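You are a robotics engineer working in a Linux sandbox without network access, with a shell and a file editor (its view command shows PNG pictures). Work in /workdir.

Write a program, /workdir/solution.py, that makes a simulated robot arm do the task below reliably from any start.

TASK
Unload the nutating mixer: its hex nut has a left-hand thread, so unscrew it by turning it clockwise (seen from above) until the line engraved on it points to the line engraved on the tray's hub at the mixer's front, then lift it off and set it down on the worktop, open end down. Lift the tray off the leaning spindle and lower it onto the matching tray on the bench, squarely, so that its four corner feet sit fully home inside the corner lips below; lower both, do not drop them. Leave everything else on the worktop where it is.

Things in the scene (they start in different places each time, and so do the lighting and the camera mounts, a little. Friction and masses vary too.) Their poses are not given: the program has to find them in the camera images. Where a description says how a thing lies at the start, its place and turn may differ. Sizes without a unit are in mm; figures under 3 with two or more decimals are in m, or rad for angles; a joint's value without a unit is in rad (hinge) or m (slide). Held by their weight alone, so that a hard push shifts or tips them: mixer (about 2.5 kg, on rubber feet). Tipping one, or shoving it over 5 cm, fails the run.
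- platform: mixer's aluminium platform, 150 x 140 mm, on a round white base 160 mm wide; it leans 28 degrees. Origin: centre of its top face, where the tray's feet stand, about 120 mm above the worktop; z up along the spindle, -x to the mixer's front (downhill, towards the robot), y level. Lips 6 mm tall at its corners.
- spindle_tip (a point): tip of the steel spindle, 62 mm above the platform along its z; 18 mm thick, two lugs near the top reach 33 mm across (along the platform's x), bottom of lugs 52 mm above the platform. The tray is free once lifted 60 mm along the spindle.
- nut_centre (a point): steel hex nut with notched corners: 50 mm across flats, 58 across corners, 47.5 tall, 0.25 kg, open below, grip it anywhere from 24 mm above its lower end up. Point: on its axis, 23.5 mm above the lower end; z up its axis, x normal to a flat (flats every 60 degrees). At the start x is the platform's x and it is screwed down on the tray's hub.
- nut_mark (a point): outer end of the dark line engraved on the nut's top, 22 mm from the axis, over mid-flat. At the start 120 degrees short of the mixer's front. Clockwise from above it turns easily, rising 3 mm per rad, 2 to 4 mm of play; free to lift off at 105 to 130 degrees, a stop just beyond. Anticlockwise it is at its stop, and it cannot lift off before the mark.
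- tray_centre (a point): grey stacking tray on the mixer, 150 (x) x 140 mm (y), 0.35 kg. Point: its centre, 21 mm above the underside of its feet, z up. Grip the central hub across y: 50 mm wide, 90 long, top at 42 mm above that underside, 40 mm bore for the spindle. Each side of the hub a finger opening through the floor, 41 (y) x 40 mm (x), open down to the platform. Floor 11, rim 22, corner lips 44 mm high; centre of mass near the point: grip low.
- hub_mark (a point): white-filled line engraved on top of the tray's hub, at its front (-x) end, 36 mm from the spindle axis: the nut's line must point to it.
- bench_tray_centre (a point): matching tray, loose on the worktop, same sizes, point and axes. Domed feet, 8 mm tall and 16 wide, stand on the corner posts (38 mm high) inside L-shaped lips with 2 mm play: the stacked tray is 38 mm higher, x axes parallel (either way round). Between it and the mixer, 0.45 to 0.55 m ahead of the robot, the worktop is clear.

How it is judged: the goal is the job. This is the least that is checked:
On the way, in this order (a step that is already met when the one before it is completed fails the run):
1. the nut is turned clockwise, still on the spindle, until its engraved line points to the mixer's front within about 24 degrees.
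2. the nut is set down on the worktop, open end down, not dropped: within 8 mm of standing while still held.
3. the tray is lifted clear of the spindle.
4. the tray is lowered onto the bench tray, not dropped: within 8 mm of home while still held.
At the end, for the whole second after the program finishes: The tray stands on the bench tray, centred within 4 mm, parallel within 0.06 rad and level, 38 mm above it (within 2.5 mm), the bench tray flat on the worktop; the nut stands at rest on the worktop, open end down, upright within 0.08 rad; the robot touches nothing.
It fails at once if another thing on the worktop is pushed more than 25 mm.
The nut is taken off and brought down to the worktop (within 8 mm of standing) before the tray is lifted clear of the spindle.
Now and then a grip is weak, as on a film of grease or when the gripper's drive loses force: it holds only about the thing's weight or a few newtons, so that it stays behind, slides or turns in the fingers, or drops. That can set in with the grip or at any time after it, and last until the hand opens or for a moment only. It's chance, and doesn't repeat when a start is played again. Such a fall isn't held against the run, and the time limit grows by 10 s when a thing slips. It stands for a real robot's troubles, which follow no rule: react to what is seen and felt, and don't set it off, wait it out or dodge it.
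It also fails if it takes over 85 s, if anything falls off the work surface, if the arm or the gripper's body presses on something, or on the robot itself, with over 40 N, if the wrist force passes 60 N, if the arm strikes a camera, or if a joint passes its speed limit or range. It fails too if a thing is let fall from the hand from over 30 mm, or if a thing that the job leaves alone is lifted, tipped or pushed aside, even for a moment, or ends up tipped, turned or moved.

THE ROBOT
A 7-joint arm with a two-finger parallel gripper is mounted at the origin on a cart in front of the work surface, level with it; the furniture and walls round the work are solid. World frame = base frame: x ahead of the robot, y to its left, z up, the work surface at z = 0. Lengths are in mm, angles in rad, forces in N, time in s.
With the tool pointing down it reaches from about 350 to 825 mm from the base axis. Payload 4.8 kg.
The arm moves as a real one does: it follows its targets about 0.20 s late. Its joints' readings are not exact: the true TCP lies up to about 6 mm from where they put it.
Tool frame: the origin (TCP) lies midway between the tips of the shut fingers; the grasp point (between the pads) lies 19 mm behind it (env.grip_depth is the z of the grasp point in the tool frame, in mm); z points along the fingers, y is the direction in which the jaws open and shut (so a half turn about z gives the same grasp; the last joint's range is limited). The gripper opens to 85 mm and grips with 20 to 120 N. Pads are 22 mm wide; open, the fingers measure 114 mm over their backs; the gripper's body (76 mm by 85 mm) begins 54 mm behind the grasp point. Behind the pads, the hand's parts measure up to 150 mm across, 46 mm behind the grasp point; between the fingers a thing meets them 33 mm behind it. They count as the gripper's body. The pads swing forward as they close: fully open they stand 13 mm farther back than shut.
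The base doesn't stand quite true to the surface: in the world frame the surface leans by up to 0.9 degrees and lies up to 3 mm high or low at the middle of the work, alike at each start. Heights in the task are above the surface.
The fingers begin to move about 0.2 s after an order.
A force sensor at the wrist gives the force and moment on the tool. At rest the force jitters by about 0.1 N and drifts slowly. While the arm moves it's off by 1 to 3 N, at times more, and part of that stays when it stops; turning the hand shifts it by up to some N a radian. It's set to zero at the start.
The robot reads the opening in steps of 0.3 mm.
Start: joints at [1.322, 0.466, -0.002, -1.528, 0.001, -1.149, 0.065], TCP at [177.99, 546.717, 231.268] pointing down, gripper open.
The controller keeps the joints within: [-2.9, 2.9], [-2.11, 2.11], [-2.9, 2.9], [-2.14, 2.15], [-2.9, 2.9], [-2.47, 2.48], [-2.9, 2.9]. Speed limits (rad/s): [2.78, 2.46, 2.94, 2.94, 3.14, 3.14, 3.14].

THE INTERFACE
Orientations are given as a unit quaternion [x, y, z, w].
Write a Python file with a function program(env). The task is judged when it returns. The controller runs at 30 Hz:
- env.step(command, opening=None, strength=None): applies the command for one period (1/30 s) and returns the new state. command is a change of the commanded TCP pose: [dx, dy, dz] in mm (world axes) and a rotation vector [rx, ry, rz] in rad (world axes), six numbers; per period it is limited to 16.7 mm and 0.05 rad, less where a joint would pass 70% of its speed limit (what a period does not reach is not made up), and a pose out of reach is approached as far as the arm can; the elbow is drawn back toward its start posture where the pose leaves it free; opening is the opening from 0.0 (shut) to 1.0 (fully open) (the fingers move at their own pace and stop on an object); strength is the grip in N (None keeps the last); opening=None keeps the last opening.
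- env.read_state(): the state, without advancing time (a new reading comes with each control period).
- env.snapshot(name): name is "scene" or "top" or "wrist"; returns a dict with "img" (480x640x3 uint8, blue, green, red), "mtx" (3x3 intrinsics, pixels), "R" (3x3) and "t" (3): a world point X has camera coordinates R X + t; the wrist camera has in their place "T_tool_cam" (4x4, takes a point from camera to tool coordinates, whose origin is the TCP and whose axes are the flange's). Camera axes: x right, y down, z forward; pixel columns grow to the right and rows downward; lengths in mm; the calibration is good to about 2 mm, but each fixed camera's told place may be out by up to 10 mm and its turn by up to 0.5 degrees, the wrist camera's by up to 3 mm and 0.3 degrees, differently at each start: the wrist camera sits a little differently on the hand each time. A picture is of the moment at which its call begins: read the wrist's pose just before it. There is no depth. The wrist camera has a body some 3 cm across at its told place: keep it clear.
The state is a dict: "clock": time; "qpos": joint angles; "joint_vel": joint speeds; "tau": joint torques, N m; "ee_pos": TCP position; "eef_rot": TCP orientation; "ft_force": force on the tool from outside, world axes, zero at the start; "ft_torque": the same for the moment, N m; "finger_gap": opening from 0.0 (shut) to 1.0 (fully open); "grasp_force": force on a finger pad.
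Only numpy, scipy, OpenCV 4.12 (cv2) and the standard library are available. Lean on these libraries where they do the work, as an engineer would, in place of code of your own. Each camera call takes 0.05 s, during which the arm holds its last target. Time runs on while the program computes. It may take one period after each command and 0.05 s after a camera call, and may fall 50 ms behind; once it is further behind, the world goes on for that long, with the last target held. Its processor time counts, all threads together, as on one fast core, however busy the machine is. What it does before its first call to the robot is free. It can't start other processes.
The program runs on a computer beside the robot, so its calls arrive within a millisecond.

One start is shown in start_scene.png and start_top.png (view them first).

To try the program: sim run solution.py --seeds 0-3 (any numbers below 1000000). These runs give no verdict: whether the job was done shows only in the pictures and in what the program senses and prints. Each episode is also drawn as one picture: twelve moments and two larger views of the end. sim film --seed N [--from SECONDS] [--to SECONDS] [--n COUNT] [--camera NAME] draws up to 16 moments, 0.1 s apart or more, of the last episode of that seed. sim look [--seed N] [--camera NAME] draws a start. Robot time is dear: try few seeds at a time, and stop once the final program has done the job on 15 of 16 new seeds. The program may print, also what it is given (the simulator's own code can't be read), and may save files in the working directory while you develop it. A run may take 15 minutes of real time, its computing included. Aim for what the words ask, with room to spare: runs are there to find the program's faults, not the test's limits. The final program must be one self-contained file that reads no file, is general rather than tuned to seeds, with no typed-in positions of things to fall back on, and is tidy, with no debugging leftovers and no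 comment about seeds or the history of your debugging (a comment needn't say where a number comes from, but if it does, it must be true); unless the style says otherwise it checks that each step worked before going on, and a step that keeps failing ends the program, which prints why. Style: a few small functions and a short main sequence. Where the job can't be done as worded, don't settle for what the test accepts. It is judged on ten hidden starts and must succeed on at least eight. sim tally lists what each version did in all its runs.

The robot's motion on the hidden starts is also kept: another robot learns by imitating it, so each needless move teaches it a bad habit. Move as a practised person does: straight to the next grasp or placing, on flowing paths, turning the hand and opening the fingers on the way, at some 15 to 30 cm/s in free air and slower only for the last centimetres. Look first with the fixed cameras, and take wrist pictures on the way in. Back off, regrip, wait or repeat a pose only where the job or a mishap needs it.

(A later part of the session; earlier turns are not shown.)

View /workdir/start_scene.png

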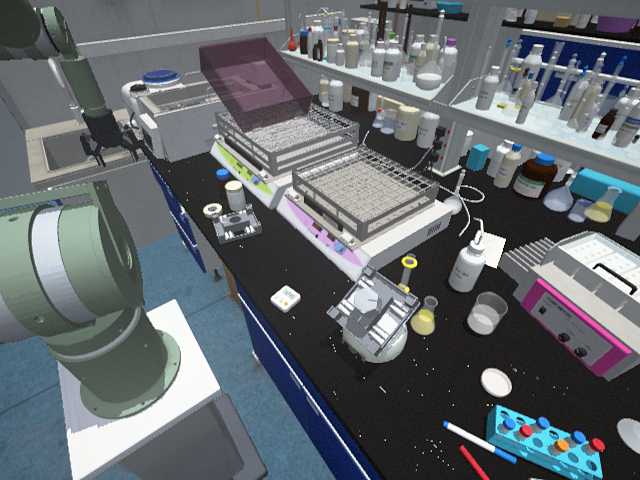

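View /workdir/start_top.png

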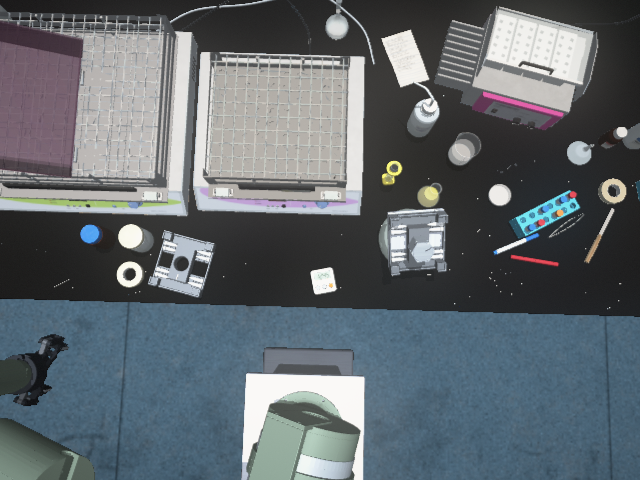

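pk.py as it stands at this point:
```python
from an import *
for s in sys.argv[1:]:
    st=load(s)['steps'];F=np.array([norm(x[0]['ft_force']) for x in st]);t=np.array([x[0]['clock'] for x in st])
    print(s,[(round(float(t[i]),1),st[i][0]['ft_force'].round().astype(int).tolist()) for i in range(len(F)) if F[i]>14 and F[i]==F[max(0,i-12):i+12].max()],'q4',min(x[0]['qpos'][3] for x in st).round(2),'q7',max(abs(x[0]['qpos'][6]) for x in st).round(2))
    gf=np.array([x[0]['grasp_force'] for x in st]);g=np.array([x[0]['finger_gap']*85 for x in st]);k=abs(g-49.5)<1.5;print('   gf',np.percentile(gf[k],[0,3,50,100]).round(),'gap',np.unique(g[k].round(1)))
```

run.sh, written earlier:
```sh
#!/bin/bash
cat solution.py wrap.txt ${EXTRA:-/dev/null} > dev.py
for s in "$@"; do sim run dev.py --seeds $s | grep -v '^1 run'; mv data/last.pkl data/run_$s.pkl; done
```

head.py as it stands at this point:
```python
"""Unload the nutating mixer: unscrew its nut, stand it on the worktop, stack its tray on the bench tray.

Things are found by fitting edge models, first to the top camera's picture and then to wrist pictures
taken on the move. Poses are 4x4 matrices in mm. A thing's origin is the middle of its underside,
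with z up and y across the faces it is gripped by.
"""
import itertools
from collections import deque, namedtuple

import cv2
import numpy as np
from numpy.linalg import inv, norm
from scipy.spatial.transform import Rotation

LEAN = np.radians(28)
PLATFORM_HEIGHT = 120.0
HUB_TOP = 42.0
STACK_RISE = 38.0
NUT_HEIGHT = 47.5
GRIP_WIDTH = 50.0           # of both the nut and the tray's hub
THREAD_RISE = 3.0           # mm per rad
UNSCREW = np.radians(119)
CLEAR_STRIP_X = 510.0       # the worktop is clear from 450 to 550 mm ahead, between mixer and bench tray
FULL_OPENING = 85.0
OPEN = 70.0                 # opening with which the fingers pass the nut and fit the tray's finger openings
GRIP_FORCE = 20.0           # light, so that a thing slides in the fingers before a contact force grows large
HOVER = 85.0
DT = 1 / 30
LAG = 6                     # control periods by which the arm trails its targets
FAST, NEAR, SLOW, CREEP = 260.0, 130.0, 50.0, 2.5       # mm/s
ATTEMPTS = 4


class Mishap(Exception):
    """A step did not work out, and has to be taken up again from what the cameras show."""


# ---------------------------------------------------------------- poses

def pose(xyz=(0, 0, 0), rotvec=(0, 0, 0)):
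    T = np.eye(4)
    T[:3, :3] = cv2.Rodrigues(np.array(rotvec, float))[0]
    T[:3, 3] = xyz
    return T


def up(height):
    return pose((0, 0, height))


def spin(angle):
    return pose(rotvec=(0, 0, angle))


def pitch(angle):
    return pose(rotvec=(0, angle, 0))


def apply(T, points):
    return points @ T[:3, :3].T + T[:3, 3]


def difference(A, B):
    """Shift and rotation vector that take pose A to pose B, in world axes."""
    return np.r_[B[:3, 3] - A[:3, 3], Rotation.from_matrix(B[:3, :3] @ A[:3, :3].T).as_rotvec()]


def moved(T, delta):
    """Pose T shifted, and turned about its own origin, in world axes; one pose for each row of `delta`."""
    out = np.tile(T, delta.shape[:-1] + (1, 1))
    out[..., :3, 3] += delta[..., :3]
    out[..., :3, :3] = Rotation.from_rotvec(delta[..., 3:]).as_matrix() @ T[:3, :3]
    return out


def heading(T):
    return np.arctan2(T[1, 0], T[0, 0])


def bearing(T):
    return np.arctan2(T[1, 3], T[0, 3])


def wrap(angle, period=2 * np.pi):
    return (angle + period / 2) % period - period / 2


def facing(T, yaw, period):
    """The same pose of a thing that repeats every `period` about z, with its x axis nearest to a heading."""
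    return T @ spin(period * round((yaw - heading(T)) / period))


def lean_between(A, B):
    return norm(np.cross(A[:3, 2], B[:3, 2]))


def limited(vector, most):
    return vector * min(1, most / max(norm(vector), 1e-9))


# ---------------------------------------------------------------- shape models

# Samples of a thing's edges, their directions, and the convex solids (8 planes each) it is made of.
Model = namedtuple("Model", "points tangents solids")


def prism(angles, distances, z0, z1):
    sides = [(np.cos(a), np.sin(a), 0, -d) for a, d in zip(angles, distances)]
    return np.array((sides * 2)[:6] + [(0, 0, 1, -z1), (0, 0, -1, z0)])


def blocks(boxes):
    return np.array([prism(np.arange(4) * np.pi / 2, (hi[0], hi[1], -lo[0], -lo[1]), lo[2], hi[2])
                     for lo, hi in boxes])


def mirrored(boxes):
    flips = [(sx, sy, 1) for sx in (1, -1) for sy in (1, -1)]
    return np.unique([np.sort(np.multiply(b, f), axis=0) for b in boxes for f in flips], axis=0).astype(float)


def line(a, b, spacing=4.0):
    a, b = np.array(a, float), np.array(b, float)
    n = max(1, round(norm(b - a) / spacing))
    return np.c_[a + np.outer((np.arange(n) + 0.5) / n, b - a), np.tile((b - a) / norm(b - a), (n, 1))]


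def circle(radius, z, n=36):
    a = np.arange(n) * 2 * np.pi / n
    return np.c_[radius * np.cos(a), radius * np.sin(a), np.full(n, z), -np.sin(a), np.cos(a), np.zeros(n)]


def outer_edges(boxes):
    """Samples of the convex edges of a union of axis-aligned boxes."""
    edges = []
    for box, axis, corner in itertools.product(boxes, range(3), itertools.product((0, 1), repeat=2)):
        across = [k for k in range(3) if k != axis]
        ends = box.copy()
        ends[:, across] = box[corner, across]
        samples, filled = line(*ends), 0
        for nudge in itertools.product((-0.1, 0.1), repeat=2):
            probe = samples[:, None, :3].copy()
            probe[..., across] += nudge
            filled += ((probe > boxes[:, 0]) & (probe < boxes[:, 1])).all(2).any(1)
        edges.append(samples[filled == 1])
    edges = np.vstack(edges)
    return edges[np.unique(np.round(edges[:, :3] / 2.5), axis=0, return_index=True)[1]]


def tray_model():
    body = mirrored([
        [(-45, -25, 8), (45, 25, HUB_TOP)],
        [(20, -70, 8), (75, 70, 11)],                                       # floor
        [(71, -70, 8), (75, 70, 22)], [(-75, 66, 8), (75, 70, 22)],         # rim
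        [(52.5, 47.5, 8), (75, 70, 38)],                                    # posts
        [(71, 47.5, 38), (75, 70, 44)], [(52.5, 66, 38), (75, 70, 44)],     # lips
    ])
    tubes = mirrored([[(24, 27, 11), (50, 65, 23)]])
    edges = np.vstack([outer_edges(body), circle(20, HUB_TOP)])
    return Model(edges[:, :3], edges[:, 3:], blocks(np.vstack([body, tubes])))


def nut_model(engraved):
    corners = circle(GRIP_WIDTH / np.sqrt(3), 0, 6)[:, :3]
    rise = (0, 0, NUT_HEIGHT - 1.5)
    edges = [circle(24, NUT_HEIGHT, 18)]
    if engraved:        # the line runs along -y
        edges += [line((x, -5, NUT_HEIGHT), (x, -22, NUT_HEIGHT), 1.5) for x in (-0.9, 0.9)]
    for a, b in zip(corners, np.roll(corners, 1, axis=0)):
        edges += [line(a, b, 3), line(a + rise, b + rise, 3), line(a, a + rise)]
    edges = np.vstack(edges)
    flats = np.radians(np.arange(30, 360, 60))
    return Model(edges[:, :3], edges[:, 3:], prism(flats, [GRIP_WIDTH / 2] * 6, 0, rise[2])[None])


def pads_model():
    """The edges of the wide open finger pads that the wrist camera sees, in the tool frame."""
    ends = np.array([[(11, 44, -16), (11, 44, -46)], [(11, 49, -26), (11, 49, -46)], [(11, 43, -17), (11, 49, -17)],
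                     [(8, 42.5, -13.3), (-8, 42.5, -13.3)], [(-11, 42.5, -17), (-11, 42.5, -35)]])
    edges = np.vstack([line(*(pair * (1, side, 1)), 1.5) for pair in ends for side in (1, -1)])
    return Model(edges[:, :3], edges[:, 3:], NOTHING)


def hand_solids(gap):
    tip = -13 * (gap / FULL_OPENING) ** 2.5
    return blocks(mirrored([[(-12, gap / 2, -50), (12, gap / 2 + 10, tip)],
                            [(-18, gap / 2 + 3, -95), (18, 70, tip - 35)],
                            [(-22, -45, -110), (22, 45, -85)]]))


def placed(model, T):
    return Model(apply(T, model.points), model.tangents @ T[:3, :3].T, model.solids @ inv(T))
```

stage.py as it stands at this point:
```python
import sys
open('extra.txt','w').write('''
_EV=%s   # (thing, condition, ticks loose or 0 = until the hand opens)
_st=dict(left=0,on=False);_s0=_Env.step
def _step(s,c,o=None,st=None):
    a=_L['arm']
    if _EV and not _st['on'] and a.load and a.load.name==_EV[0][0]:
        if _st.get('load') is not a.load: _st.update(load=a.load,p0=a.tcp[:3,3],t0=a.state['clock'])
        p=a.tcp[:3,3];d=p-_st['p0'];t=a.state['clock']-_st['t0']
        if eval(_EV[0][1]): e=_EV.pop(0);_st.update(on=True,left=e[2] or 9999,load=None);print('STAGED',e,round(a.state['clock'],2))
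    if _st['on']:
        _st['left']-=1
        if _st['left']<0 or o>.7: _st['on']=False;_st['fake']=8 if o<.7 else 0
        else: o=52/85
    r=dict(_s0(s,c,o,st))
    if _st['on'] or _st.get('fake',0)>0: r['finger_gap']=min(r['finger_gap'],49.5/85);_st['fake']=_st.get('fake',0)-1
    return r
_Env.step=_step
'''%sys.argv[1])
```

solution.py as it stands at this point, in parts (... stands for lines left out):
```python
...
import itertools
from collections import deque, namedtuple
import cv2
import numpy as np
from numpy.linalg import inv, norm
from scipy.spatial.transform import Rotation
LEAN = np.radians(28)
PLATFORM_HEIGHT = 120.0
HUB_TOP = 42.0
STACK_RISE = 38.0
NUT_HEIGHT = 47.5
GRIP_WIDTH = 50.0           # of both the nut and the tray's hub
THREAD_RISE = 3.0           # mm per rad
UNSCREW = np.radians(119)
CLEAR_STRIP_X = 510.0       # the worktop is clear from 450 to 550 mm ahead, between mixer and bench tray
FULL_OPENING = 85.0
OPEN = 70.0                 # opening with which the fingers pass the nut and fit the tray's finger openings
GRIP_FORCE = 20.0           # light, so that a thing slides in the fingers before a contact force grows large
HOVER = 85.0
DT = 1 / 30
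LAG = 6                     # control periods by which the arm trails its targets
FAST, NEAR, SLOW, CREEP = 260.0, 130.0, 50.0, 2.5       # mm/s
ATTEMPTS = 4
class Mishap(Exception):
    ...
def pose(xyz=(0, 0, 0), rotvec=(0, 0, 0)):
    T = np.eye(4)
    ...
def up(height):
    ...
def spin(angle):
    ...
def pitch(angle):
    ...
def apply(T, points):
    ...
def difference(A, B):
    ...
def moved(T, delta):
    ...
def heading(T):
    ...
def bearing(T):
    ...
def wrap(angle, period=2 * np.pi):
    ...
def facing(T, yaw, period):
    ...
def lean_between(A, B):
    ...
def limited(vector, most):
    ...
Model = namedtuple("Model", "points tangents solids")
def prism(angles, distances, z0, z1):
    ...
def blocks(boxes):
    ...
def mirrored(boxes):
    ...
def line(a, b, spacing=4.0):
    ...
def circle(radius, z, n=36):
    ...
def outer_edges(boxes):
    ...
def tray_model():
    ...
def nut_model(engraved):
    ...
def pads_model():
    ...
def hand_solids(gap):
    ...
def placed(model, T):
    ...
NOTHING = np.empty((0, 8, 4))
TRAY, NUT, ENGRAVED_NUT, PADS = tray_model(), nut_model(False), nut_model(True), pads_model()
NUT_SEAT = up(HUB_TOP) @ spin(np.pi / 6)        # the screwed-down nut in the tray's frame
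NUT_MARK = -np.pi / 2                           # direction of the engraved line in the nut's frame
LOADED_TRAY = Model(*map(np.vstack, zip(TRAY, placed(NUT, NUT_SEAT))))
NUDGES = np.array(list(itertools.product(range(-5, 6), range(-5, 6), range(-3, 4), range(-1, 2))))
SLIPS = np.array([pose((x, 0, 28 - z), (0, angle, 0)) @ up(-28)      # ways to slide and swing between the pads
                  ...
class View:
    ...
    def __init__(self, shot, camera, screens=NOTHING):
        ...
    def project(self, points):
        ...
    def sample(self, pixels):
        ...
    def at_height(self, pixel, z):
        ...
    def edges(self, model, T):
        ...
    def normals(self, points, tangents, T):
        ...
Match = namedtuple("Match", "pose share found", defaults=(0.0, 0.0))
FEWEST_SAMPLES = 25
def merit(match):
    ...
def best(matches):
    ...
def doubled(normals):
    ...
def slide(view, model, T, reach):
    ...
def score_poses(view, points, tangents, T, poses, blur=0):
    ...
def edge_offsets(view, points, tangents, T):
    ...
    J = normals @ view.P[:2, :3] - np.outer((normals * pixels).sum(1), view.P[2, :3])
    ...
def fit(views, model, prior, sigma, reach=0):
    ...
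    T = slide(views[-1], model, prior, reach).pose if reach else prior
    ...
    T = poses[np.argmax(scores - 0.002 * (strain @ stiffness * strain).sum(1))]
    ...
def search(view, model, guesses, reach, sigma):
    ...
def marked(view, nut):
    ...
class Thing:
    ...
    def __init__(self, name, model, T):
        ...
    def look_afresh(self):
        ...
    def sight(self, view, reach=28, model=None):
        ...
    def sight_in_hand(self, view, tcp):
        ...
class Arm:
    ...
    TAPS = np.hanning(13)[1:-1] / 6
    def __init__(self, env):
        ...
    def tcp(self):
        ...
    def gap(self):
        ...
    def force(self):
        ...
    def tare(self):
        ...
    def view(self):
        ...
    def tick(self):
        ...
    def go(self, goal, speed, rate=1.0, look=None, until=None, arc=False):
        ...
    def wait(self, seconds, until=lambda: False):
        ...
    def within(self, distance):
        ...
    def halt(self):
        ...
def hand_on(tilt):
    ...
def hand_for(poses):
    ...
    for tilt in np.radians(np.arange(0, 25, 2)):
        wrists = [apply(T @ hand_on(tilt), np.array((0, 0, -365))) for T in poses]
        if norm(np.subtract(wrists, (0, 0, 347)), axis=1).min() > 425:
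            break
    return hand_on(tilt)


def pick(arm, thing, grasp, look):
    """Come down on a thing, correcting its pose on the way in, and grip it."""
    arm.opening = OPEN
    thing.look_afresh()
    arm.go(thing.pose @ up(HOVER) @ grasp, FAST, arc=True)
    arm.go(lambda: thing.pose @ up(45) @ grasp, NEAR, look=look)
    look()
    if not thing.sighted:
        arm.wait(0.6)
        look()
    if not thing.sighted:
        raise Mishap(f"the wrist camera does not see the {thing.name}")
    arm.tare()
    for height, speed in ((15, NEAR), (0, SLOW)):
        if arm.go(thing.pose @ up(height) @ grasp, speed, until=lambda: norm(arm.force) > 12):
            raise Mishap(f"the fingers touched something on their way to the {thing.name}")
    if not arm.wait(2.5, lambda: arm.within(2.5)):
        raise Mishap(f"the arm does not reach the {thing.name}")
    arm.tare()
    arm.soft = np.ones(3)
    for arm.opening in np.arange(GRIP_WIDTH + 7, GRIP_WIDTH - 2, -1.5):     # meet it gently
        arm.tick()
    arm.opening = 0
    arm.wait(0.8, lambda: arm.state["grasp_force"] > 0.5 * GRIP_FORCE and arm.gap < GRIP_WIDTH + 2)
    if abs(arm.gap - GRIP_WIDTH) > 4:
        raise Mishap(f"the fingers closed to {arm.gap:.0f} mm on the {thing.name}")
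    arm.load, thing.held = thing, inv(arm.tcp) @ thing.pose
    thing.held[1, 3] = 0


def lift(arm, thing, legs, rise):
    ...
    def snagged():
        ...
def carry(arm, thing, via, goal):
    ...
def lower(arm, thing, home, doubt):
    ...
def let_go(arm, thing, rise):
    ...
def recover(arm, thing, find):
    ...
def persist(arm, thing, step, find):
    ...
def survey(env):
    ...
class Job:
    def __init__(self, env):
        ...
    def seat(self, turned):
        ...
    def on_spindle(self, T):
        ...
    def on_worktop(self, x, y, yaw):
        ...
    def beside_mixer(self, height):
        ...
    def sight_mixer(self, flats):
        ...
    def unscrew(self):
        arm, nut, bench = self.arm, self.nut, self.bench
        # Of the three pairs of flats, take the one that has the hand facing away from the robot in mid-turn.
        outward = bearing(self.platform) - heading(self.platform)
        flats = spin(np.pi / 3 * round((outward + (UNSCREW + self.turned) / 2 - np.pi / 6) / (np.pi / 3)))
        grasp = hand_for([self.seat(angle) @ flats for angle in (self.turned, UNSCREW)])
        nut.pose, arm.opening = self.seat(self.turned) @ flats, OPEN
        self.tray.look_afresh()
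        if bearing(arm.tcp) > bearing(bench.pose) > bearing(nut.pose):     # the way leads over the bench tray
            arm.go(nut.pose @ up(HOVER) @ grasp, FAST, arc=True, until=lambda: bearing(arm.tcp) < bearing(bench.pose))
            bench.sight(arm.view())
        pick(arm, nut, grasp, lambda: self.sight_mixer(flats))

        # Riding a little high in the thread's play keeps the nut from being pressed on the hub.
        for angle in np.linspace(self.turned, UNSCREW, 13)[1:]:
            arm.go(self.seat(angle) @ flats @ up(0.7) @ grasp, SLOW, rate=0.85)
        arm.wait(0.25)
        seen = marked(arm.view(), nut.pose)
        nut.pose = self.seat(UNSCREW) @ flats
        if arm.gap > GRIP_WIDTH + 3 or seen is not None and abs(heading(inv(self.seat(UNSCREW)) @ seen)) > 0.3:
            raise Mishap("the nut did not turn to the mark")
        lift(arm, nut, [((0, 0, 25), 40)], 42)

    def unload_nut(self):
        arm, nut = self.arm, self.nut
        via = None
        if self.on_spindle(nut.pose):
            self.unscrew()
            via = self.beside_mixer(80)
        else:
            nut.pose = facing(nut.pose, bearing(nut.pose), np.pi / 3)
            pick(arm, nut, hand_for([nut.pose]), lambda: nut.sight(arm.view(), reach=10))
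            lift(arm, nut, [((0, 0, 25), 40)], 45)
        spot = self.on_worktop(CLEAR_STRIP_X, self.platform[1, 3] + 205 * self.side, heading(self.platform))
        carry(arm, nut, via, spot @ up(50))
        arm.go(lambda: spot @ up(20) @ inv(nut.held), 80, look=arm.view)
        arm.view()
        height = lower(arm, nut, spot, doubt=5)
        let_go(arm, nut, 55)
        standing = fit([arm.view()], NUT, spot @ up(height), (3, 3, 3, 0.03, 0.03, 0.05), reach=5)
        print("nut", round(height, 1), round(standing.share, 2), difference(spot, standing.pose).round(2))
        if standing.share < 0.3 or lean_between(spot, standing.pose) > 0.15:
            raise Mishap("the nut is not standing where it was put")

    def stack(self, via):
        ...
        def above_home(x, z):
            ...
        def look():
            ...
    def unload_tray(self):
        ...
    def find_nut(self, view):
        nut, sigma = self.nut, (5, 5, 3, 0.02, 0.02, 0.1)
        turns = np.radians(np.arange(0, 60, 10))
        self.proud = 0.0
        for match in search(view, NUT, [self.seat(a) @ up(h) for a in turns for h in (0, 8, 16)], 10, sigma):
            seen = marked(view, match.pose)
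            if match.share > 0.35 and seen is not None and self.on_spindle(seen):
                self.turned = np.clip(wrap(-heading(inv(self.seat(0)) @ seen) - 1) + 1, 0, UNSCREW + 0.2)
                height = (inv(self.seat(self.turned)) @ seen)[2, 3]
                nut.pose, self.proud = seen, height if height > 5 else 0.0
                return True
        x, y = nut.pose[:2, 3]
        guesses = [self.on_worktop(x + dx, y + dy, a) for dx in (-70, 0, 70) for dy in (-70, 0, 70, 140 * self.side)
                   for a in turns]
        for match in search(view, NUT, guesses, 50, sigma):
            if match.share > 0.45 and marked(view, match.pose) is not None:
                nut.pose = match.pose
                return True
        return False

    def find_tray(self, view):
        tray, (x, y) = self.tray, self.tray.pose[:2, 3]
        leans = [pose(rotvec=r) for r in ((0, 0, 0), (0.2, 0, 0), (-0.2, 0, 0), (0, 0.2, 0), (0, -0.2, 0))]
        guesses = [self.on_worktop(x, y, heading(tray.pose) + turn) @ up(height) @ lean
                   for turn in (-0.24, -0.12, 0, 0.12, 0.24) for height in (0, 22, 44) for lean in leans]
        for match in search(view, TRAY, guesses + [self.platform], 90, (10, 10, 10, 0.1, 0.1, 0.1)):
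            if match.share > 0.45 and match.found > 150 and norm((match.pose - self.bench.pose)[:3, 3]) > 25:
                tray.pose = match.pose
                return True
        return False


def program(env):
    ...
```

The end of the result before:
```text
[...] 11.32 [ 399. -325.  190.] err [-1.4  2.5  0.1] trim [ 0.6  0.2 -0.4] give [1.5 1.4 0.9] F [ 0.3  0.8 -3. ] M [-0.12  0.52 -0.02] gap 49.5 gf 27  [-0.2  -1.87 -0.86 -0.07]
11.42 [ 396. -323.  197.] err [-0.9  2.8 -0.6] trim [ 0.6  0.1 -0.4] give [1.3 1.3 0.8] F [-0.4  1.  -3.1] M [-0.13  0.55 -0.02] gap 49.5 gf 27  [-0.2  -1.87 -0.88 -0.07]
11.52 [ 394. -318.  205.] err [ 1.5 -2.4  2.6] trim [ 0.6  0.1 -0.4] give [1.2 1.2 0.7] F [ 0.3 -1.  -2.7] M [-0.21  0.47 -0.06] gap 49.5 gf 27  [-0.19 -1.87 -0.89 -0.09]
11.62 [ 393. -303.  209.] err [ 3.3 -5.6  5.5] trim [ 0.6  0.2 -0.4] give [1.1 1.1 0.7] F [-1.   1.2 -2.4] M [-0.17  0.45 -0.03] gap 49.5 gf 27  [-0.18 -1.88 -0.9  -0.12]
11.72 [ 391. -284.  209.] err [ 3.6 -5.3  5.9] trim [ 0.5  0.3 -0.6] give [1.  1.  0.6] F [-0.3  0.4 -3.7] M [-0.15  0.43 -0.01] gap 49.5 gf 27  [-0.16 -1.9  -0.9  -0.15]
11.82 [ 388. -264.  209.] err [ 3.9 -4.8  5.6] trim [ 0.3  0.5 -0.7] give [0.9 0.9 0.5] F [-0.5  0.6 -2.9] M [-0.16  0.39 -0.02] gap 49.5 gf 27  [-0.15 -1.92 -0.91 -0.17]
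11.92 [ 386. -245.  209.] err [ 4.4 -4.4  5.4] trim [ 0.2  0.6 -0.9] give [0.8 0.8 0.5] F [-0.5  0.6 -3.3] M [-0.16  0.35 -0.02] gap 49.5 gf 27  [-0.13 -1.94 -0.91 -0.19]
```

```bash
cd /workdir && python3 pk.py 0 6 9 100 101 102 103 104 105 3
```

```text
0 [(3.8, [9, -6, 40]), (12.9, [-2, 1, 15]), (23.7, [-4, 2, 14])] q4 -2.09 q7 1.52
   gf [15. 22. 22. 24.] gap [49.5 49.8]
6 [(4.2, [16, 0, 36])] q4 -2.12 q7 0.98
   gf [23. 23. 26. 29.] gap [49.5]
9 [(10.8, [-20, -6, 21])] q4 -1.92 q7 1.82
   gf [22. 22. 24. 27.] gap [49.5]
100 [(4.1, [7, 15, 22]), (5.5, [-10, 12, 25]), (23.5, [-2, 4, 13])] q4 -2.12 q7 1.68
   gf [19. 21. 24. 27.] gap [49.5]
101 [(6.3, [5, 1, 23]), (9.1, [-11, 6, 28])] q4 -2.03 q7 0.98
   gf [20. 21. 22. 35.] gap [49.5 49.8]
102 [(23.8, [-3, 4, 16])] q4 -2.09 q7 1.15
   gf [23. 23. 24. 25.] gap [49.5]
103 [(20.5, [4, 0, 23])] q4 -2.12 q7 2.18
   gf [10. 11. 23. 28.] gap [49.5]
104 [(3.6, [10, -5, 28]), (12.9, [-5, 2, 21]), (23.7, [-4, 3, 17])] q4 -2.06 q7 1.47
   gf [21. 22. 22. 25.] gap [49.5]
105 [(3.6, [3, -3, 21]), (22.8, [-3, 5, 24])] q4 -2.11 q7 1.2
   gf [21. 22. 22. 27.] gap [49.5]
3 [(11.1, [-21, -2, 25]), (18.6, [-7, 7, 53])] q4 -1.94 q7 1.72
   gf [ 0. 21. 22. 28.] gap [48.5 49.5 49.8 50.5]
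```

```bash
cd /workdir && for a in "0 s 3.2 4.3" "6 s 3.7 4.6" "3 s 18.0 19.2" "101 s 8.6 9.6" "9 s 10.3 11.3"; do echo == $a; python3 an.py $a 2 | sed 's/M \[[^]]*\]//' | cut -c1-150; done
```

```text
== 0 s 3.2 4.3
3.21 [466. 227. 162.] err [-0.4  2.2  0.6] trim [-1.2  2.1 -0.2] give [0. 0. 0.] F [-0.   0.3  0.1]  gap 69.9 gf 0  [-0.47 -2.07 -0.46 -0.07]
3.27 [467. 227. 160.] err [-1.   2.2  0.9] trim [-1.2  2.  -0.2] give [0. 0. 0.] F [0.2 0.8 0.6]  gap 69.9 gf 0  [-0.47 -2.07 -0.45 -0.07]
3.34 [467. 226. 159.] err [-1.4  2.1  1.1] trim [-1.1  2.  -0.3] give [0. 0. 0.] F [-0.   0.5  0.3]  gap 69.9 gf 0  [-0.47 -2.07 -0.44 -0.07]
3.41 [467. 226. 158.] err [-1.4  1.5  1. ] trim [-1.1  1.9 -0.3] give [0. 0. 0.] F [-0.6  0.5  0.5]  gap 69.9 gf 0  [-0.48 -2.07 -0.44 -0.07]
3.48 [467. 225. 158.] err [-1.3  0.7  0.7] trim [-1.   1.9 -0.3] give [0. 0. 0.] F [0.4 0.4 0.1]  gap 69.9 gf 0 S [-0.48 -2.07 -0.44 -0.08]
3.54 [467. 224. 158.] err [-1.2 -0.2  0.5] trim [-1.   1.8 -0.3] give [0. 0. 0.] F [ 0.4  0.4 -0.4]  gap 69.9 gf 0 S [-0.48 -2.07 -0.44 -0.08]
3.61 [467. 223. 157.] err [-1.2 -1.2  0.3] trim [-0.9  1.9 -0.3] give [0. 0. 0.] F [ 0.2  0.4 -0.6]  gap 69.9 gf 0 S [-0.48 -2.07 -0.44 -0.08]
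3.67 [467. 223. 157.] err [-1.4 -1.7 -0.1] trim [-0.9  1.9 -0.3] give [0. 0. 0.] F [ 0.4  0.3 -0.4]  gap 61.9 gf 0 S [-0.48 -2.07 -0.44 -0.08]
3.74 [467. 222. 157.] err [-1.7 -1.7 -0.4] trim [-0.8  2.  -0.3] give [0. 0. 0.] F [ 8.3 -5.4 33.1]  gap 52.2 gf 12 S [-0.49 -2.07 -0.44 -0.09]
3.81 [468. 222. 157.] err [-0.8 -1.8  0.4] trim [-0.7  2.1 -0.3] give [ 0.3 -0.2  0.5] F [ 6.9 -3.3 11.2]  gap 49.5 gf 19 S [-0.49 -2.07 -0.44 -0.09]
3.88 [468. 222. 157.] err [-0.8 -1.8  0.4] trim [-0.7  2.2 -0.3] give [ 0.5 -0.3  0.8] F [ 8.2 -3.3 19.4]  gap 49.5 gf 20 S [-0.49 -2.07 -0.44 -0.09]
3.94 [468. 222. 157.] err [-0.8 -1.8  0.4] trim [-0.7  2.2 -0.3] give [ 0.7 -0.4  1.3] F [ 7.6 -3.6 15.6]  gap 49.5 gf 20 S [-0.49 -2.07 -0.44 -0.09]
4.01 [468. 222. 158.] err [-1.1 -1.5  0. ] trim [-0.6  2.3 -0.3] give [ 0.9 -0.5  1.7] F [ 8.5 -2.7  9.8]  gap 49.5 gf 20 S [-0.5  -2.07 -0.44 -0.09]
4.08 [468. 223. 158.] err [-1.4 -1.4 -0.2] trim [-0.6  2.4 -0.3] give [ 1.2 -0.5  1.9] F [ 9.9 -1.5  2. ]  gap 49.5 gf 21 S [-0.5  -2.06 -0.44 -0.09]
4.14 [468. 223. 158.] err [-1.8 -1.2 -0.5] trim [-0.6  2.4 -0.3] give [ 1.5 -0.6  1.9] F [ 9.3 -2.3 -0.9]  gap 49.5 gf 22 S [-0.51 -2.06 -0.44 -0.07]
4.21 [468. 223. 158.] err [-1.9 -1.1 -0.6] trim [-0.6  2.4 -0.3] give [ 1.7 -0.6  1.9] F [ 8.5 -1.2 -0.9]  gap 49.5 gf 22 S [-0.51 -2.06 -0.44 -0.05]
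4.28 [468. 223. 159.] err [-2.  -1.2 -0.8] trim [-0.6  2.4 -0.3] give [ 1.9 -0.7  1.9] F [ 6.  -0.8 -3.3]  gap 49.5 gf 22 S [-0.52 -2.05 -0.44 -0.02]
== 6 s 3.7 4.6
3.75 [400. 219. 161.] err [1.3 0.3 0.7] trim [-0.9  1.3 -0.8] give [0. 0. 0.] F [-0.3 -0.1 -0.4]  gap 66.6 gf 0 S [-0.35 -2.   -0.87  0.01]
3.82 [400. 219. 161.] err [1.2 0.2 0.6] trim [-1.   1.3 -0.8] give [0. 0. 0.] F [-0.4  0.1  0.1]  gap 57.2 gf 0 S [-0.35 -2.   -0.87  0.01]
3.88 [399. 219. 161.] err [0.5 0.3 0.2] trim [-1.   1.3 -0.8] give [0. 0. 0.] F [-0.3  0.5  3.8]  gap 49.5 gf 27 S [-0.36 -2.   -0.87  0.01]
3.95 [399. 219. 161.] err [0.1 0.3 0.2] trim [-1.1  1.3 -0.8] give [0. 0. 0.] F [ 6.1  0.3 -0.6]  gap 49.5 gf 26 S [-0.36 -2.   -0.87  0.01]
4.02 [399. 219. 161.] err [-0.   0.4  0.2] trim [-1.1  1.2 -0.8] give [ 0.2 -0.   0. ] F [ 7.3 -0.8  0.9]  gap 49.5 gf 26 S [-0.36 -2.   -0.87  0.01]
4.08 [398. 219. 160.] err [-0.3  0.2  0.1] trim [-1.1  1.2 -0.8] give [ 0.4 -0.   0.1] F [8.4 3.1 5.1]  gap 49.5 gf 26 S [-0.36 -2.   -0.87  0.01]
4.15 [398. 218. 160.] err [-0.9 -0.2 -0.2] trim [-1.   1.2 -0.8] give [0.6 0.1 0.3] F [12.4  6.2 23.6]  gap 49.5 gf 28 S [-0.36 -2.   -0.87  0.01]
4.22 [397. 219. 160.] err [-1.4  0.3 -0.6] trim [-1.   1.2 -0.8] give [0.9 0.3 0.8] F [15.3  1.1 35.8]  gap 49.5 gf 29 S [-0.36 -1.99 -0.87  0.01]
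4.28 [397. 219. 160.] err [-1.7  0.6 -0.8] trim [-1.   1.2 -0.8] give [1.2 0.3 1.3] F [15.1  3.1 35.1]  gap 49.5 gf 29 S [-0.36 -1.99 -0.87  0.02]
4.35 [397. 220. 160.] err [-1.6  0.8 -1.3] trim [-1.   1.2 -0.8] give [1.4 0.4 1.7] F [14.1  4.  33.1]  gap 49.5 gf 29 S [-0.36 -1.97 -0.88  0.03]
4.42 [397. 220. 159.] err [-1.3  0.6 -2.1] trim [-1.   1.2 -0.8] give [1.7 0.5 2.2] F [11.1  4.7 29.7]  gap 49.5 gf 29 S [-0.36 -1.96 -0.89  0.05]
4.48 [397. 220. 159.] err [-1.2  0.4 -2.7] trim [-1.   1.2 -0.8] give [2.  0.7 2.7] F [10.2  4.2 23.7]  gap 49.5 gf 28 S [-0.36 -1.95 -0.89  0.06]
4.55 [396. 219. 159.] err [-1.4  0.  -3.2] trim [-1.   1.2 -0.8] give [2.2 0.8 3.1] F [ 9.1  3.7 15.3]  gap 49.5 gf 28 S [-0.36 -1.94 -0.9   0.07]
== 3 s 18.0 19.2
18.02 [ 566. -134.    3.] err [0.6 0.6 1.1] trim [ 0.  -0.4 -0.5] give [0. 0. 0.] F [-0.3 -0.6  0.3]  gap 69.9 gf 0 S [-0.06 -1.63 -0.73  0.37]
18.08 [ 566. -135.    3.] err [0.6 0.4 0.9] trim [-0.  -0.5 -0.5] give [0. 0. 0.] F [-0.  -0.4  0.3]  gap 69.9 gf 0 S [-0.06 -1.63 -0.72  0.37]
18.15 [ 566. -135.    3.] err [0.6 0.3 0.7] trim [-0.1 -0.5 -0.5] give [0. 0. 0.] F [ 0.1 -0.7  0.4]  gap 66.6 gf 0 S [-0.06 -1.63 -0.72  0.37]
18.22 [ 566. -135.    3.] err [0.4 0.2 0.5] trim [-0.1 -0.5 -0.5] give [0. 0. 0.] F [ 0.4 -0.9  0.4]  gap 57.2 gf 0 S [-0.06 -1.63 -0.72  0.37]
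18.28 [ 566. -135.    2.] err [0.3 0.1 0.3] trim [-0.1 -0.5 -0.5] give [0. 0. 0.] F [ 0.2 -0.7  0.5]  gap 51.2 gf 0 S [-0.06 -1.63 -0.72  0.37]
18.35 [ 566. -135.    2.] err [0.2 0.  0.2] trim [-0.1 -0.5 -0.5] give [ 0.  -0.   0.1] F [-1.4  3.7 23.8]  gap 49.5 gf 21 S [-0.05 -1.63 -0.72  0.38]
18.42 [ 566. -135.    2.] err [ 0.3 -0.   0.2] trim [-0.2 -0.5 -0.5] give [-0.1  0.1  0.6] F [-6.7  4.1 32.6]  gap 49.5 gf 22 S [-0.05 -1.63 -0.72  0.
18.48 [ 566. -135.    2.] err [ 0.4 -0.1  0.1] trim [-0.2 -0.5 -0.5] give [-0.3  0.3  1. ] F [-7.5  6.  39.6]  gap 49.5 gf 22 S [-0.05 -1.63 -0.72  0.
18.55 [ 566. -135.    2.] err [ 0.5 -0.2  0. ] trim [-0.2 -0.5 -0.5] give [-0.6  0.5  1.5] F [-9.6  6.7 47.2]  gap 49.5 gf 23 S [-0.05 -1.63 -0.72  0.
18.62 [ 566. -135.    2.] err [ 0.5 -0.3 -0.5] trim [-0.3 -0.5 -0.5] give [-0.8  0.7  2. ] F [-1.9  4.9 44.1]  gap 49.5 gf 23 S [-0.05 -1.63 -0.72  0.
18.68 [ 566. -135.    2.] err [ 0.4 -0.3 -1.4] trim [-0.3 -0.5 -0.5] give [-0.8  0.8  2.4] F [ 0.7 -0.8 -1.1]  gap 49.5 gf 21 S [-0.05 -1.64 -0.72  0.
18.75 [ 565. -135.    3.] err [-0.1 -0.  -2.8] trim [-0.3 -0.5 -0.5] give [-0.8  0.8  2.4] F [-0.3 -0.3 -3. ]  gap 49.5 gf 21 S [-0.05 -1.64 -0.72  0.
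18.82 [ 564. -134.    4.] err [-0.7  0.1 -3.8] trim [-0.3 -0.5 -0.5] give [-0.8  0.7  2.4] F [-0.  -0.4 -3.1]  gap 49.5 gf 21 S [-0.05 -1.64 -0.73  0.
18.88 [ 563. -134.    7.] err [-1.5  0.1 -3.8] trim [-0.3 -0.5 -0.5] give [-0.8  0.7  2.3] F [-0.2 -0.  -3.1]  gap 49.5 gf 21 S [-0.05 -1.64 -0.73  0.
18.95 [ 564. -134.   11.] err [-1.1  0.  -2.5] trim [-0.3 -0.5 -0.5] give [-0.8  0.7  2.3] F [ 0.1 -0.1 -2.5]  gap 49.5 gf 21 S [-0.05 -1.64 -0.74  0.
19.07 [ 565. -134.   19.] err [-0.3 -0.1  2.1] trim [-0.3 -0.5 -0.5] give [-0.8  0.7  2.3] F [ 0.3 -0.6 -2.3]  gap 49.5 gf 21 S [-0.05 -1.64 -0.75  0.
19.13 [ 565. -134.   22.] err [ 0.1 -0.1  2.7] trim [-0.2 -0.5 -0.5] give [-0.8  0.7  2.3] F [-0.1 -0.1 -2.6]  gap 49.5 gf 21 S [-0.05 -1.64 -0.75  0.
19.20 [ 565. -134.   24.] err [-0.2 -0.1  2.4] trim [-0.2 -0.5 -0.5] give [-0.8  0.7  2.3] F [ 0.2 -0.7 -2.8]  gap 49.5 gf 21 S [-0.05 -1.64 -0.76  0.
== 101 s 8.6 9.6
8.65 [ 429. -212.  164.] err [ 2.  -1.7 -0.8] trim [ 0.4 -0.  -0.9] give [3.3 0.3 1.8] F [-5.9  5.3 -5.2]  gap 49.5 gf 22 S [-0.26 -1.8  -1.02 -0.17]
8.72 [ 429. -212.  164.] err [ 1.8 -1.8 -1.1] trim [ 0.4 -0.  -0.9] give [3.2 0.5 1.7] F [-3.6  4.2 -1.4]  gap 49.5 gf 22 S [-0.26 -1.81 -1.02 -0.15]
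8.78 [ 429. -212.  164.] err [ 1.8 -1.9 -1.3] trim [ 0.4 -0.  -0.9] give [3.1 0.6 1.7] F [-4.2  3.7  3.2]  gap 49.5 gf 23 S [-0.25 -1.81 -1.03 -0.12]
8.85 [ 429. -211.  164.] err [ 1.9 -2.  -1.5] trim [ 0.4 -0.  -0.9] give [3.  0.6 1.8] F [-4.6  3.9  7.8]  gap 49.5 gf 23 S [-0.25 -1.82 -1.03 -0.1 ]
8.92 [ 429. -211.  164.] err [ 1.8 -1.9 -1.7] trim [ 0.4 -0.  -0.9] give [2.9 0.8 2. ] F [-6.5  4.7 13.3]  gap 49.5 gf 23 S [-0.25 -1.83 -1.03 -0.07]
8.98 [ 429. -211.  164.] err [ 1.5 -1.6 -2.2] trim [ 0.4 -0.  -0.9] give [2.7 0.9 2.4] F [-8.7  4.9 21.5]  gap 49.5 gf 24 S [-0.24 -1.83 -1.03 -0.05]
9.05 [ 429. -210.  164.] err [ 1.2 -1.4 -2.7] trim [ 0.4 -0.  -0.9] give [2.4 1.  2.9] F [-11.5   5.4  28.1]  gap 49.5 gf 24 S [-0.24 -1.84 -1.03 -0.0
9.12 [ 428. -210.  164.] err [ 0.8 -1.3 -3.2] trim [ 0.4 -0.  -0.9] give [2.1 1.2 3.4] F [-9.2  5.8 23.6]  gap 49.5 gf 24 S [-0.23 -1.85 -1.03 -0.  ]
9.23 [ 427. -209.  164.] err [-0.2 -0.8 -3.4] trim [ 0.4 -0.  -0.9] give [1.9 1.4 3.8] F [-0.8  0.2 -0.1]  gap 49.5 gf 22 S [-0.23 -1.86 -1.03  0.03]
9.30 [ 427. -209.  164.] err [-0.4 -0.5 -3.5] trim [ 0.4  0.  -0.9] give [1.9 1.4 3.8] F [ 1.1 -2.4 -3.6]  gap 49.5 gf 22 S [-0.22 -1.86 -1.03  0.04]
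9.37 [ 427. -208.  165.] err [-0.2 -0.2 -3.2] trim [ 0.4  0.  -0.9] give [1.9 1.3 3.8] F [ 1.7 -3.  -3.8]  gap 49.5 gf 22 S [-0.22 -1.86 -1.03  0.04]
9.43 [ 427. -208.  167.] err [ 0.4  0.2 -2.5] trim [ 0.4  0.  -0.9] give [2.  1.2 3.7] F [ 0.9 -2.2 -3.5]  gap 49.5 gf 22 S [-0.21 -1.87 -1.03  0.05]
9.50 [ 428. -207.  168.] err [ 1.1  0.9 -1.1] trim [ 0.4  0.  -0.9] give [2.  1.2 3.6] F [ 0.2 -1.3 -3.3]  gap 49.5 gf 22 S [-0.21 -1.87 -1.03  0.05]
9.57 [ 428. -207.  170.] err [2.  1.3 0.1] trim [ 0.4 -0.  -0.9] give [2.  1.2 3.6] F [-0.  -2.6 -3.1]  gap 49.5 gf 22 S [-0.2  -1.87 -1.03  0.06]
== 9 s 10.3 11.3
10.32 [ 532. -298.  162.] err [-4.9 -0.7 -0.1] trim [ 0.1  0.4 -0.1] give [ 5.5  1.1 -0.1] F [ 1.6 -0.4 -2.4]  gap 49.5 gf 24 S [-0.18 -1.75 -0.7   0.
10.39 [ 532. -299.  162.] err [-4.9 -0.7 -0.1] trim [ 0.1  0.4 -0.1] give [ 5.5  1.1 -0.2] F [ 1.2 -0.3 -2.2]  gap 49.5 gf 24 S [-0.18 -1.75 -0.71  0.
10.46 [ 532. -299.  162.] err [-5.  -0.8 -0.2] trim [ 0.1  0.4 -0.1] give [ 5.5  1.  -0.2] F [ 0.4  0.1 -2.2]  gap 49.5 gf 24 S [-0.18 -1.75 -0.71  0.
10.57 [ 532. -299.  162.] err [-5.  -0.8 -0.3] trim [ 0.1  0.4 -0.1] give [ 5.5  1.  -0.2] F [-0.1  0.4 -2.6]  gap 49.5 gf 24 S [-0.18 -1.75 -0.71  0.
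10.64 [ 532. -299.  162.] err [-4.9 -0.7 -0.4] trim [ 0.2  0.4 -0.1] give [ 5.5  1.1 -0.2] F [-0.4 -0.6 -2.8]  gap 49.5 gf 24 S [-0.18 -1.75 -0.71  0.
10.71 [ 533. -297.  162.] err [-3.8  0.4 -0.2] trim [ 0.3  0.4 -0.1] give [ 5.5  1.  -0.2] F [-3.5 -1.4  1.5]  gap 49.5 gf 24 S [-0.18 -1.75 -0.71  0.
10.78 [ 535. -297.  163.] err [-1.9  1.1  0.1] trim [ 0.4  0.4 -0.1] give [ 5.3  1.  -0.1] F [-17.4  -7.8  16.7]  gap 49.5 gf 27 S [-0.17 -1.74 -0.71 
10.84 [ 535. -297.  163.] err [-1.4  0.9 -0.4] trim [ 0.4  0.4 -0.1] give [5.1 0.8 0.4] F [-15.5  -0.5  23.7]  gap 49.5 gf 27 S [-0.17 -1.74 -0.71  0.
10.91 [ 535. -297.  163.] err [-1.   1.  -1.2] trim [ 0.4  0.4 -0.1] give [4.8 0.7 0.8] F [-5.  -2.7  1.7]  gap 49.5 gf 25 S [-0.16 -1.74 -0.71  0.21]
10.97 [ 535. -297.  165.] err [ 0.2  1.1 -1.6] trim [ 0.4  0.4 -0.1] give [4.7 0.7 0.8] F [-1.1 -2.2 -3.1]  gap 49.5 gf 24 S [-0.16 -1.74 -0.71  0.21]
11.04 [ 534. -298.  167.] err [ 1.   1.2 -1.7] trim [ 0.4  0.3 -0.1] give [4.7 0.6 0.7] F [-3.  -2.1 -6. ]  gap 49.5 gf 24 S [-0.15 -1.74 -0.71  0.22]
11.11 [ 533. -298.  171.] err [ 1.9  0.5 -0.7] trim [ 0.4  0.3 -0.1] give [4.6 0.6 0.6] F [-1.5  0.8 -2.6]  gap 49.5 gf 24 S [-0.15 -1.74 -0.72  0.22]
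11.22 [ 533. -300.  179.] err [ 2.6 -1.   4.6] trim [ 0.4  0.3 -0.1] give [4.6 0.6 0.6] F [ 0.1  0.  -2.7]  gap 49.5 gf 24 S [-0.14 -1.74 -0.72  0.23]
11.29 [ 532. -301.  182.] err [ 2.6 -1.   5.4] trim [ 0.4  0.3 -0.1] give [4.6 0.6 0.6] F [-0.4  0.1 -1.7]  gap 49.5 gf 24 S [-0.14 -1.75 -0.73  0.23]
```

```bash
cd /workdir && python3 - <<'E'
t=open('tail.py').read()
def rep(a,b):
    global t
    assert t.count(a)==1,a
    t=t.replace(a,b)
rep('''def pick(arm, thing, grasp, look):
    """Come down on a thing, correcting its pose on the way in, and grip it."""
''','''def grip(arm, thing, ease):
    """Close gently on a thing. The pads swing forward as they close, so the hand rises by `ease` as they meet it."""
    arm.tare()
    arm.soft = np.ones(3)
    for spare in range(7, -3, -1):
        arm.opening = GRIP_WIDTH + spare
        arm.give += thing.pose[:3, 2] * ease / 4 * (spare < 2)
        arm.tick()
    arm.opening = 0
    arm.wait(0.8, lambda: arm.state["grasp_force"] > 0.5 * GRIP_FORCE and arm.gap < GRIP_WIDTH + 2)
    if abs(arm.gap - GRIP_WIDTH) > 4:
        raise Mishap(f"the fingers closed to {arm.gap:.0f} mm on the {thing.name}")
    arm.load, thing.held = thing, inv(arm.tcp) @ thing.pose
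    thing.held[1, 3] = 0


def pick(arm, thing, grasp, look, ease=1.0):
    """Come down on a thing, correcting its pose on the way in, and grip it."""
''')
a=t.index("    if not arm.wait(2.5, lambda: arm.within(2.5)):");b=t.index("def lift(")
t=t[:a]+'''    arm.opening = GRIP_WIDTH + 11
    if not arm.wait(2.5, lambda: arm.within(3)):
        raise Mishap(f"the arm does not reach the {thing.name}")
    grip(arm, thing, ease)


'''+t[b:]
rep("        nut.pose, arm.opening = self.seat(self.turned) @ flats, OPEN\n","        nut.pose, nut.model = self.seat(self.turned) @ flats, placed(ENGRAVED_NUT, inv(flats))\n        arm.opening = OPEN\n")
rep("pick(arm, nut, grasp, lambda: self.sight_mixer(flats))","pick(arm, nut, grasp, lambda: self.sight_mixer(flats), ease=0.3)")
rep('''        for angle in np.linspace(self.turned, UNSCREW, 13)[1:]:
            arm.go(self.seat(angle) @ flats @ up(0.7) @ grasp, SLOW, rate=0.85)
''','''        for angle, ride in zip(np.linspace(self.turned, UNSCREW, 13)[1:], [0.7] * 11 + [2.0]):
            arm.go(self.seat(angle) @ flats @ up(ride) @ grasp, SLOW, rate=0.85)
''')
rep('''            nut.pose = facing(nut.pose, bearing(nut.pose), np.pi / 3)
''','''            square = facing(nut.pose, bearing(nut.pose), np.pi / 3)
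            nut.pose, nut.model = square, placed(ENGRAVED_NUT, inv(square) @ nut.pose)
''')
rep("standing = fit([arm.view()], NUT, spot","standing = fit([arm.view()], nut.model, spot")
rep('''            if match.share > 0.45 and marked(view, match.pose) is not None:
                nut.pose = match.pose
''','''            seen = marked(view, match.pose)
            if match.share > 0.45 and seen is not None:
                nut.pose = seen
''')
a=t.index("        leans = [pose(rotvec=r)");b=t.index("        for match in search(view, TRAY, guesses + [self.platform]")
t=t[:a]+'''        ground = self.on_worktop(x, y, heading(tray.pose))
        leans = [pose(rotvec=r) for r in ((0, 0, 0), (0.2, 0, 0), (-0.2, 0, 0), (0, 0.2, 0), (0, -0.2, 0))]
        guesses = [ground @ spin(turn) for turn in np.arange(0, np.pi, 0.12)]
        guesses += [ground @ spin(turn) @ up(height) @ lean
                    for turn in np.arange(-0.45, 0.46, 0.15) for height in (22, 44) for lean in leans]
'''+t[b:]
rep("                tray.pose = match.pose\n","                tray.pose = facing(match.pose, heading(self.bench.pose), np.pi)\n")
open('tail.py','w').write(t)
h=open('head.py').read()
h=h.replace("GRIP_FORCE = 20.0           # light, so that a thing slides in the fingers before a contact force grows large","GRIP_FORCE = 20.0           # N; ample for things of 0.25 and 0.35 kg")
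open('head.py','w').write(h)
w=open('wrap.txt').read()
w=w.replace("    _L['fits'].append(","    if not name and len(model.points)==len(ENGRAVED_NUT.points): name=['NUT']\n    _L['fits'].append(")
open('wrap.txt','w').write(w)
s=open('stage.py').read()
s=s.replace("if _st['left']<0 or o>.7:","if _st['left']<0 or o>.7 or (_st['left']>999 and norm(a.tcp[:3,3]-_st['p0'])>44):")
open('stage.py','w').write(s)
E
./run.sh 0 6; python3 pk.py 0 6
python3 stage.py "[('nut','t>2.3',0),('tray','t>0',0)]"; EXTRA=extra.txt ./run.sh 2; python3 pk.py 2
```

```text
seed 0: ran (25.99 s, 0.21 s of it while the program computed)
  peaks (forces smoothed over 0.04 s; joint_speed as a share of its limit): {'wrist_N': 26.11, 'joint_speed': 0.53}
  printed:
    nut 0.8 0.72 [ 0.45  0.38  0.75  0.01  0.   -0.  ]
    tray -0.2 [-0.96  0.1  -0.15  0.    0.   -0.  ]
    end 0.54 [-0.849  0.513 -0.153 -0.001  0.003  0.002]
    the nut stands on the worktop and the tray is stacked
seed 0 drawn, picture: /workdir/pics/film_40_0.png
seed 6: ran (25.64 s, 0.42 s of it while the program computed)
  peaks (forces smoothed over 0.04 s; joint_speed as a share of its limit): {'wrist_N': 35.4, 'joint_speed': 0.38}
  printed:
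    nut 0.8 0.6 [0.76 0.5  0.64 0.01 0.01 0.01]
    tray -0.2 [-1.69  0.44 -0.18  0.    0.   -0.  ]
    end 0.7 [-0.577  0.627 -0.266  0.003  0.001  0.001]
    the nut stands on the worktop and the tray is stacked
seed 6 drawn, picture: /workdir/pics/film_41_6.png
0 [(3.7, [5, -3, 23]), (12.9, [-3, 1, 18])] q4 -2.09 q7 1.53
   gf [ 0. 21. 23. 25.] gap [49.5 50.2]
6 [(4.4, [15, 0, 33])] q4 -2.12 q7 0.98
   gf [ 0. 21. 22. 24.] gap [49.5 50.2]
seed 2: ran (12.79 s, 1.36 s of it while the program computed)
  peaks (forces smoothed over 0.04 s; joint_speed as a share of its limit): {'wrist_N': 23.26, 'joint_speed': 0.48}
  printed:
    STAGED ('nut', 't>2.3', 0) 5.95
    7.6 s: the nut slipped as it was lifted
    stopped: the nut is not to be seen standing anywhere near where it was lost
seed 2 drawn, picture: /workdir/pics/film_42_2.png
2 [(3.6, [8, 0, 23])] q4 -1.99 q7 1.86
   gf [ 9. 19. 21. 22.] gap [49.5 50.2]
```

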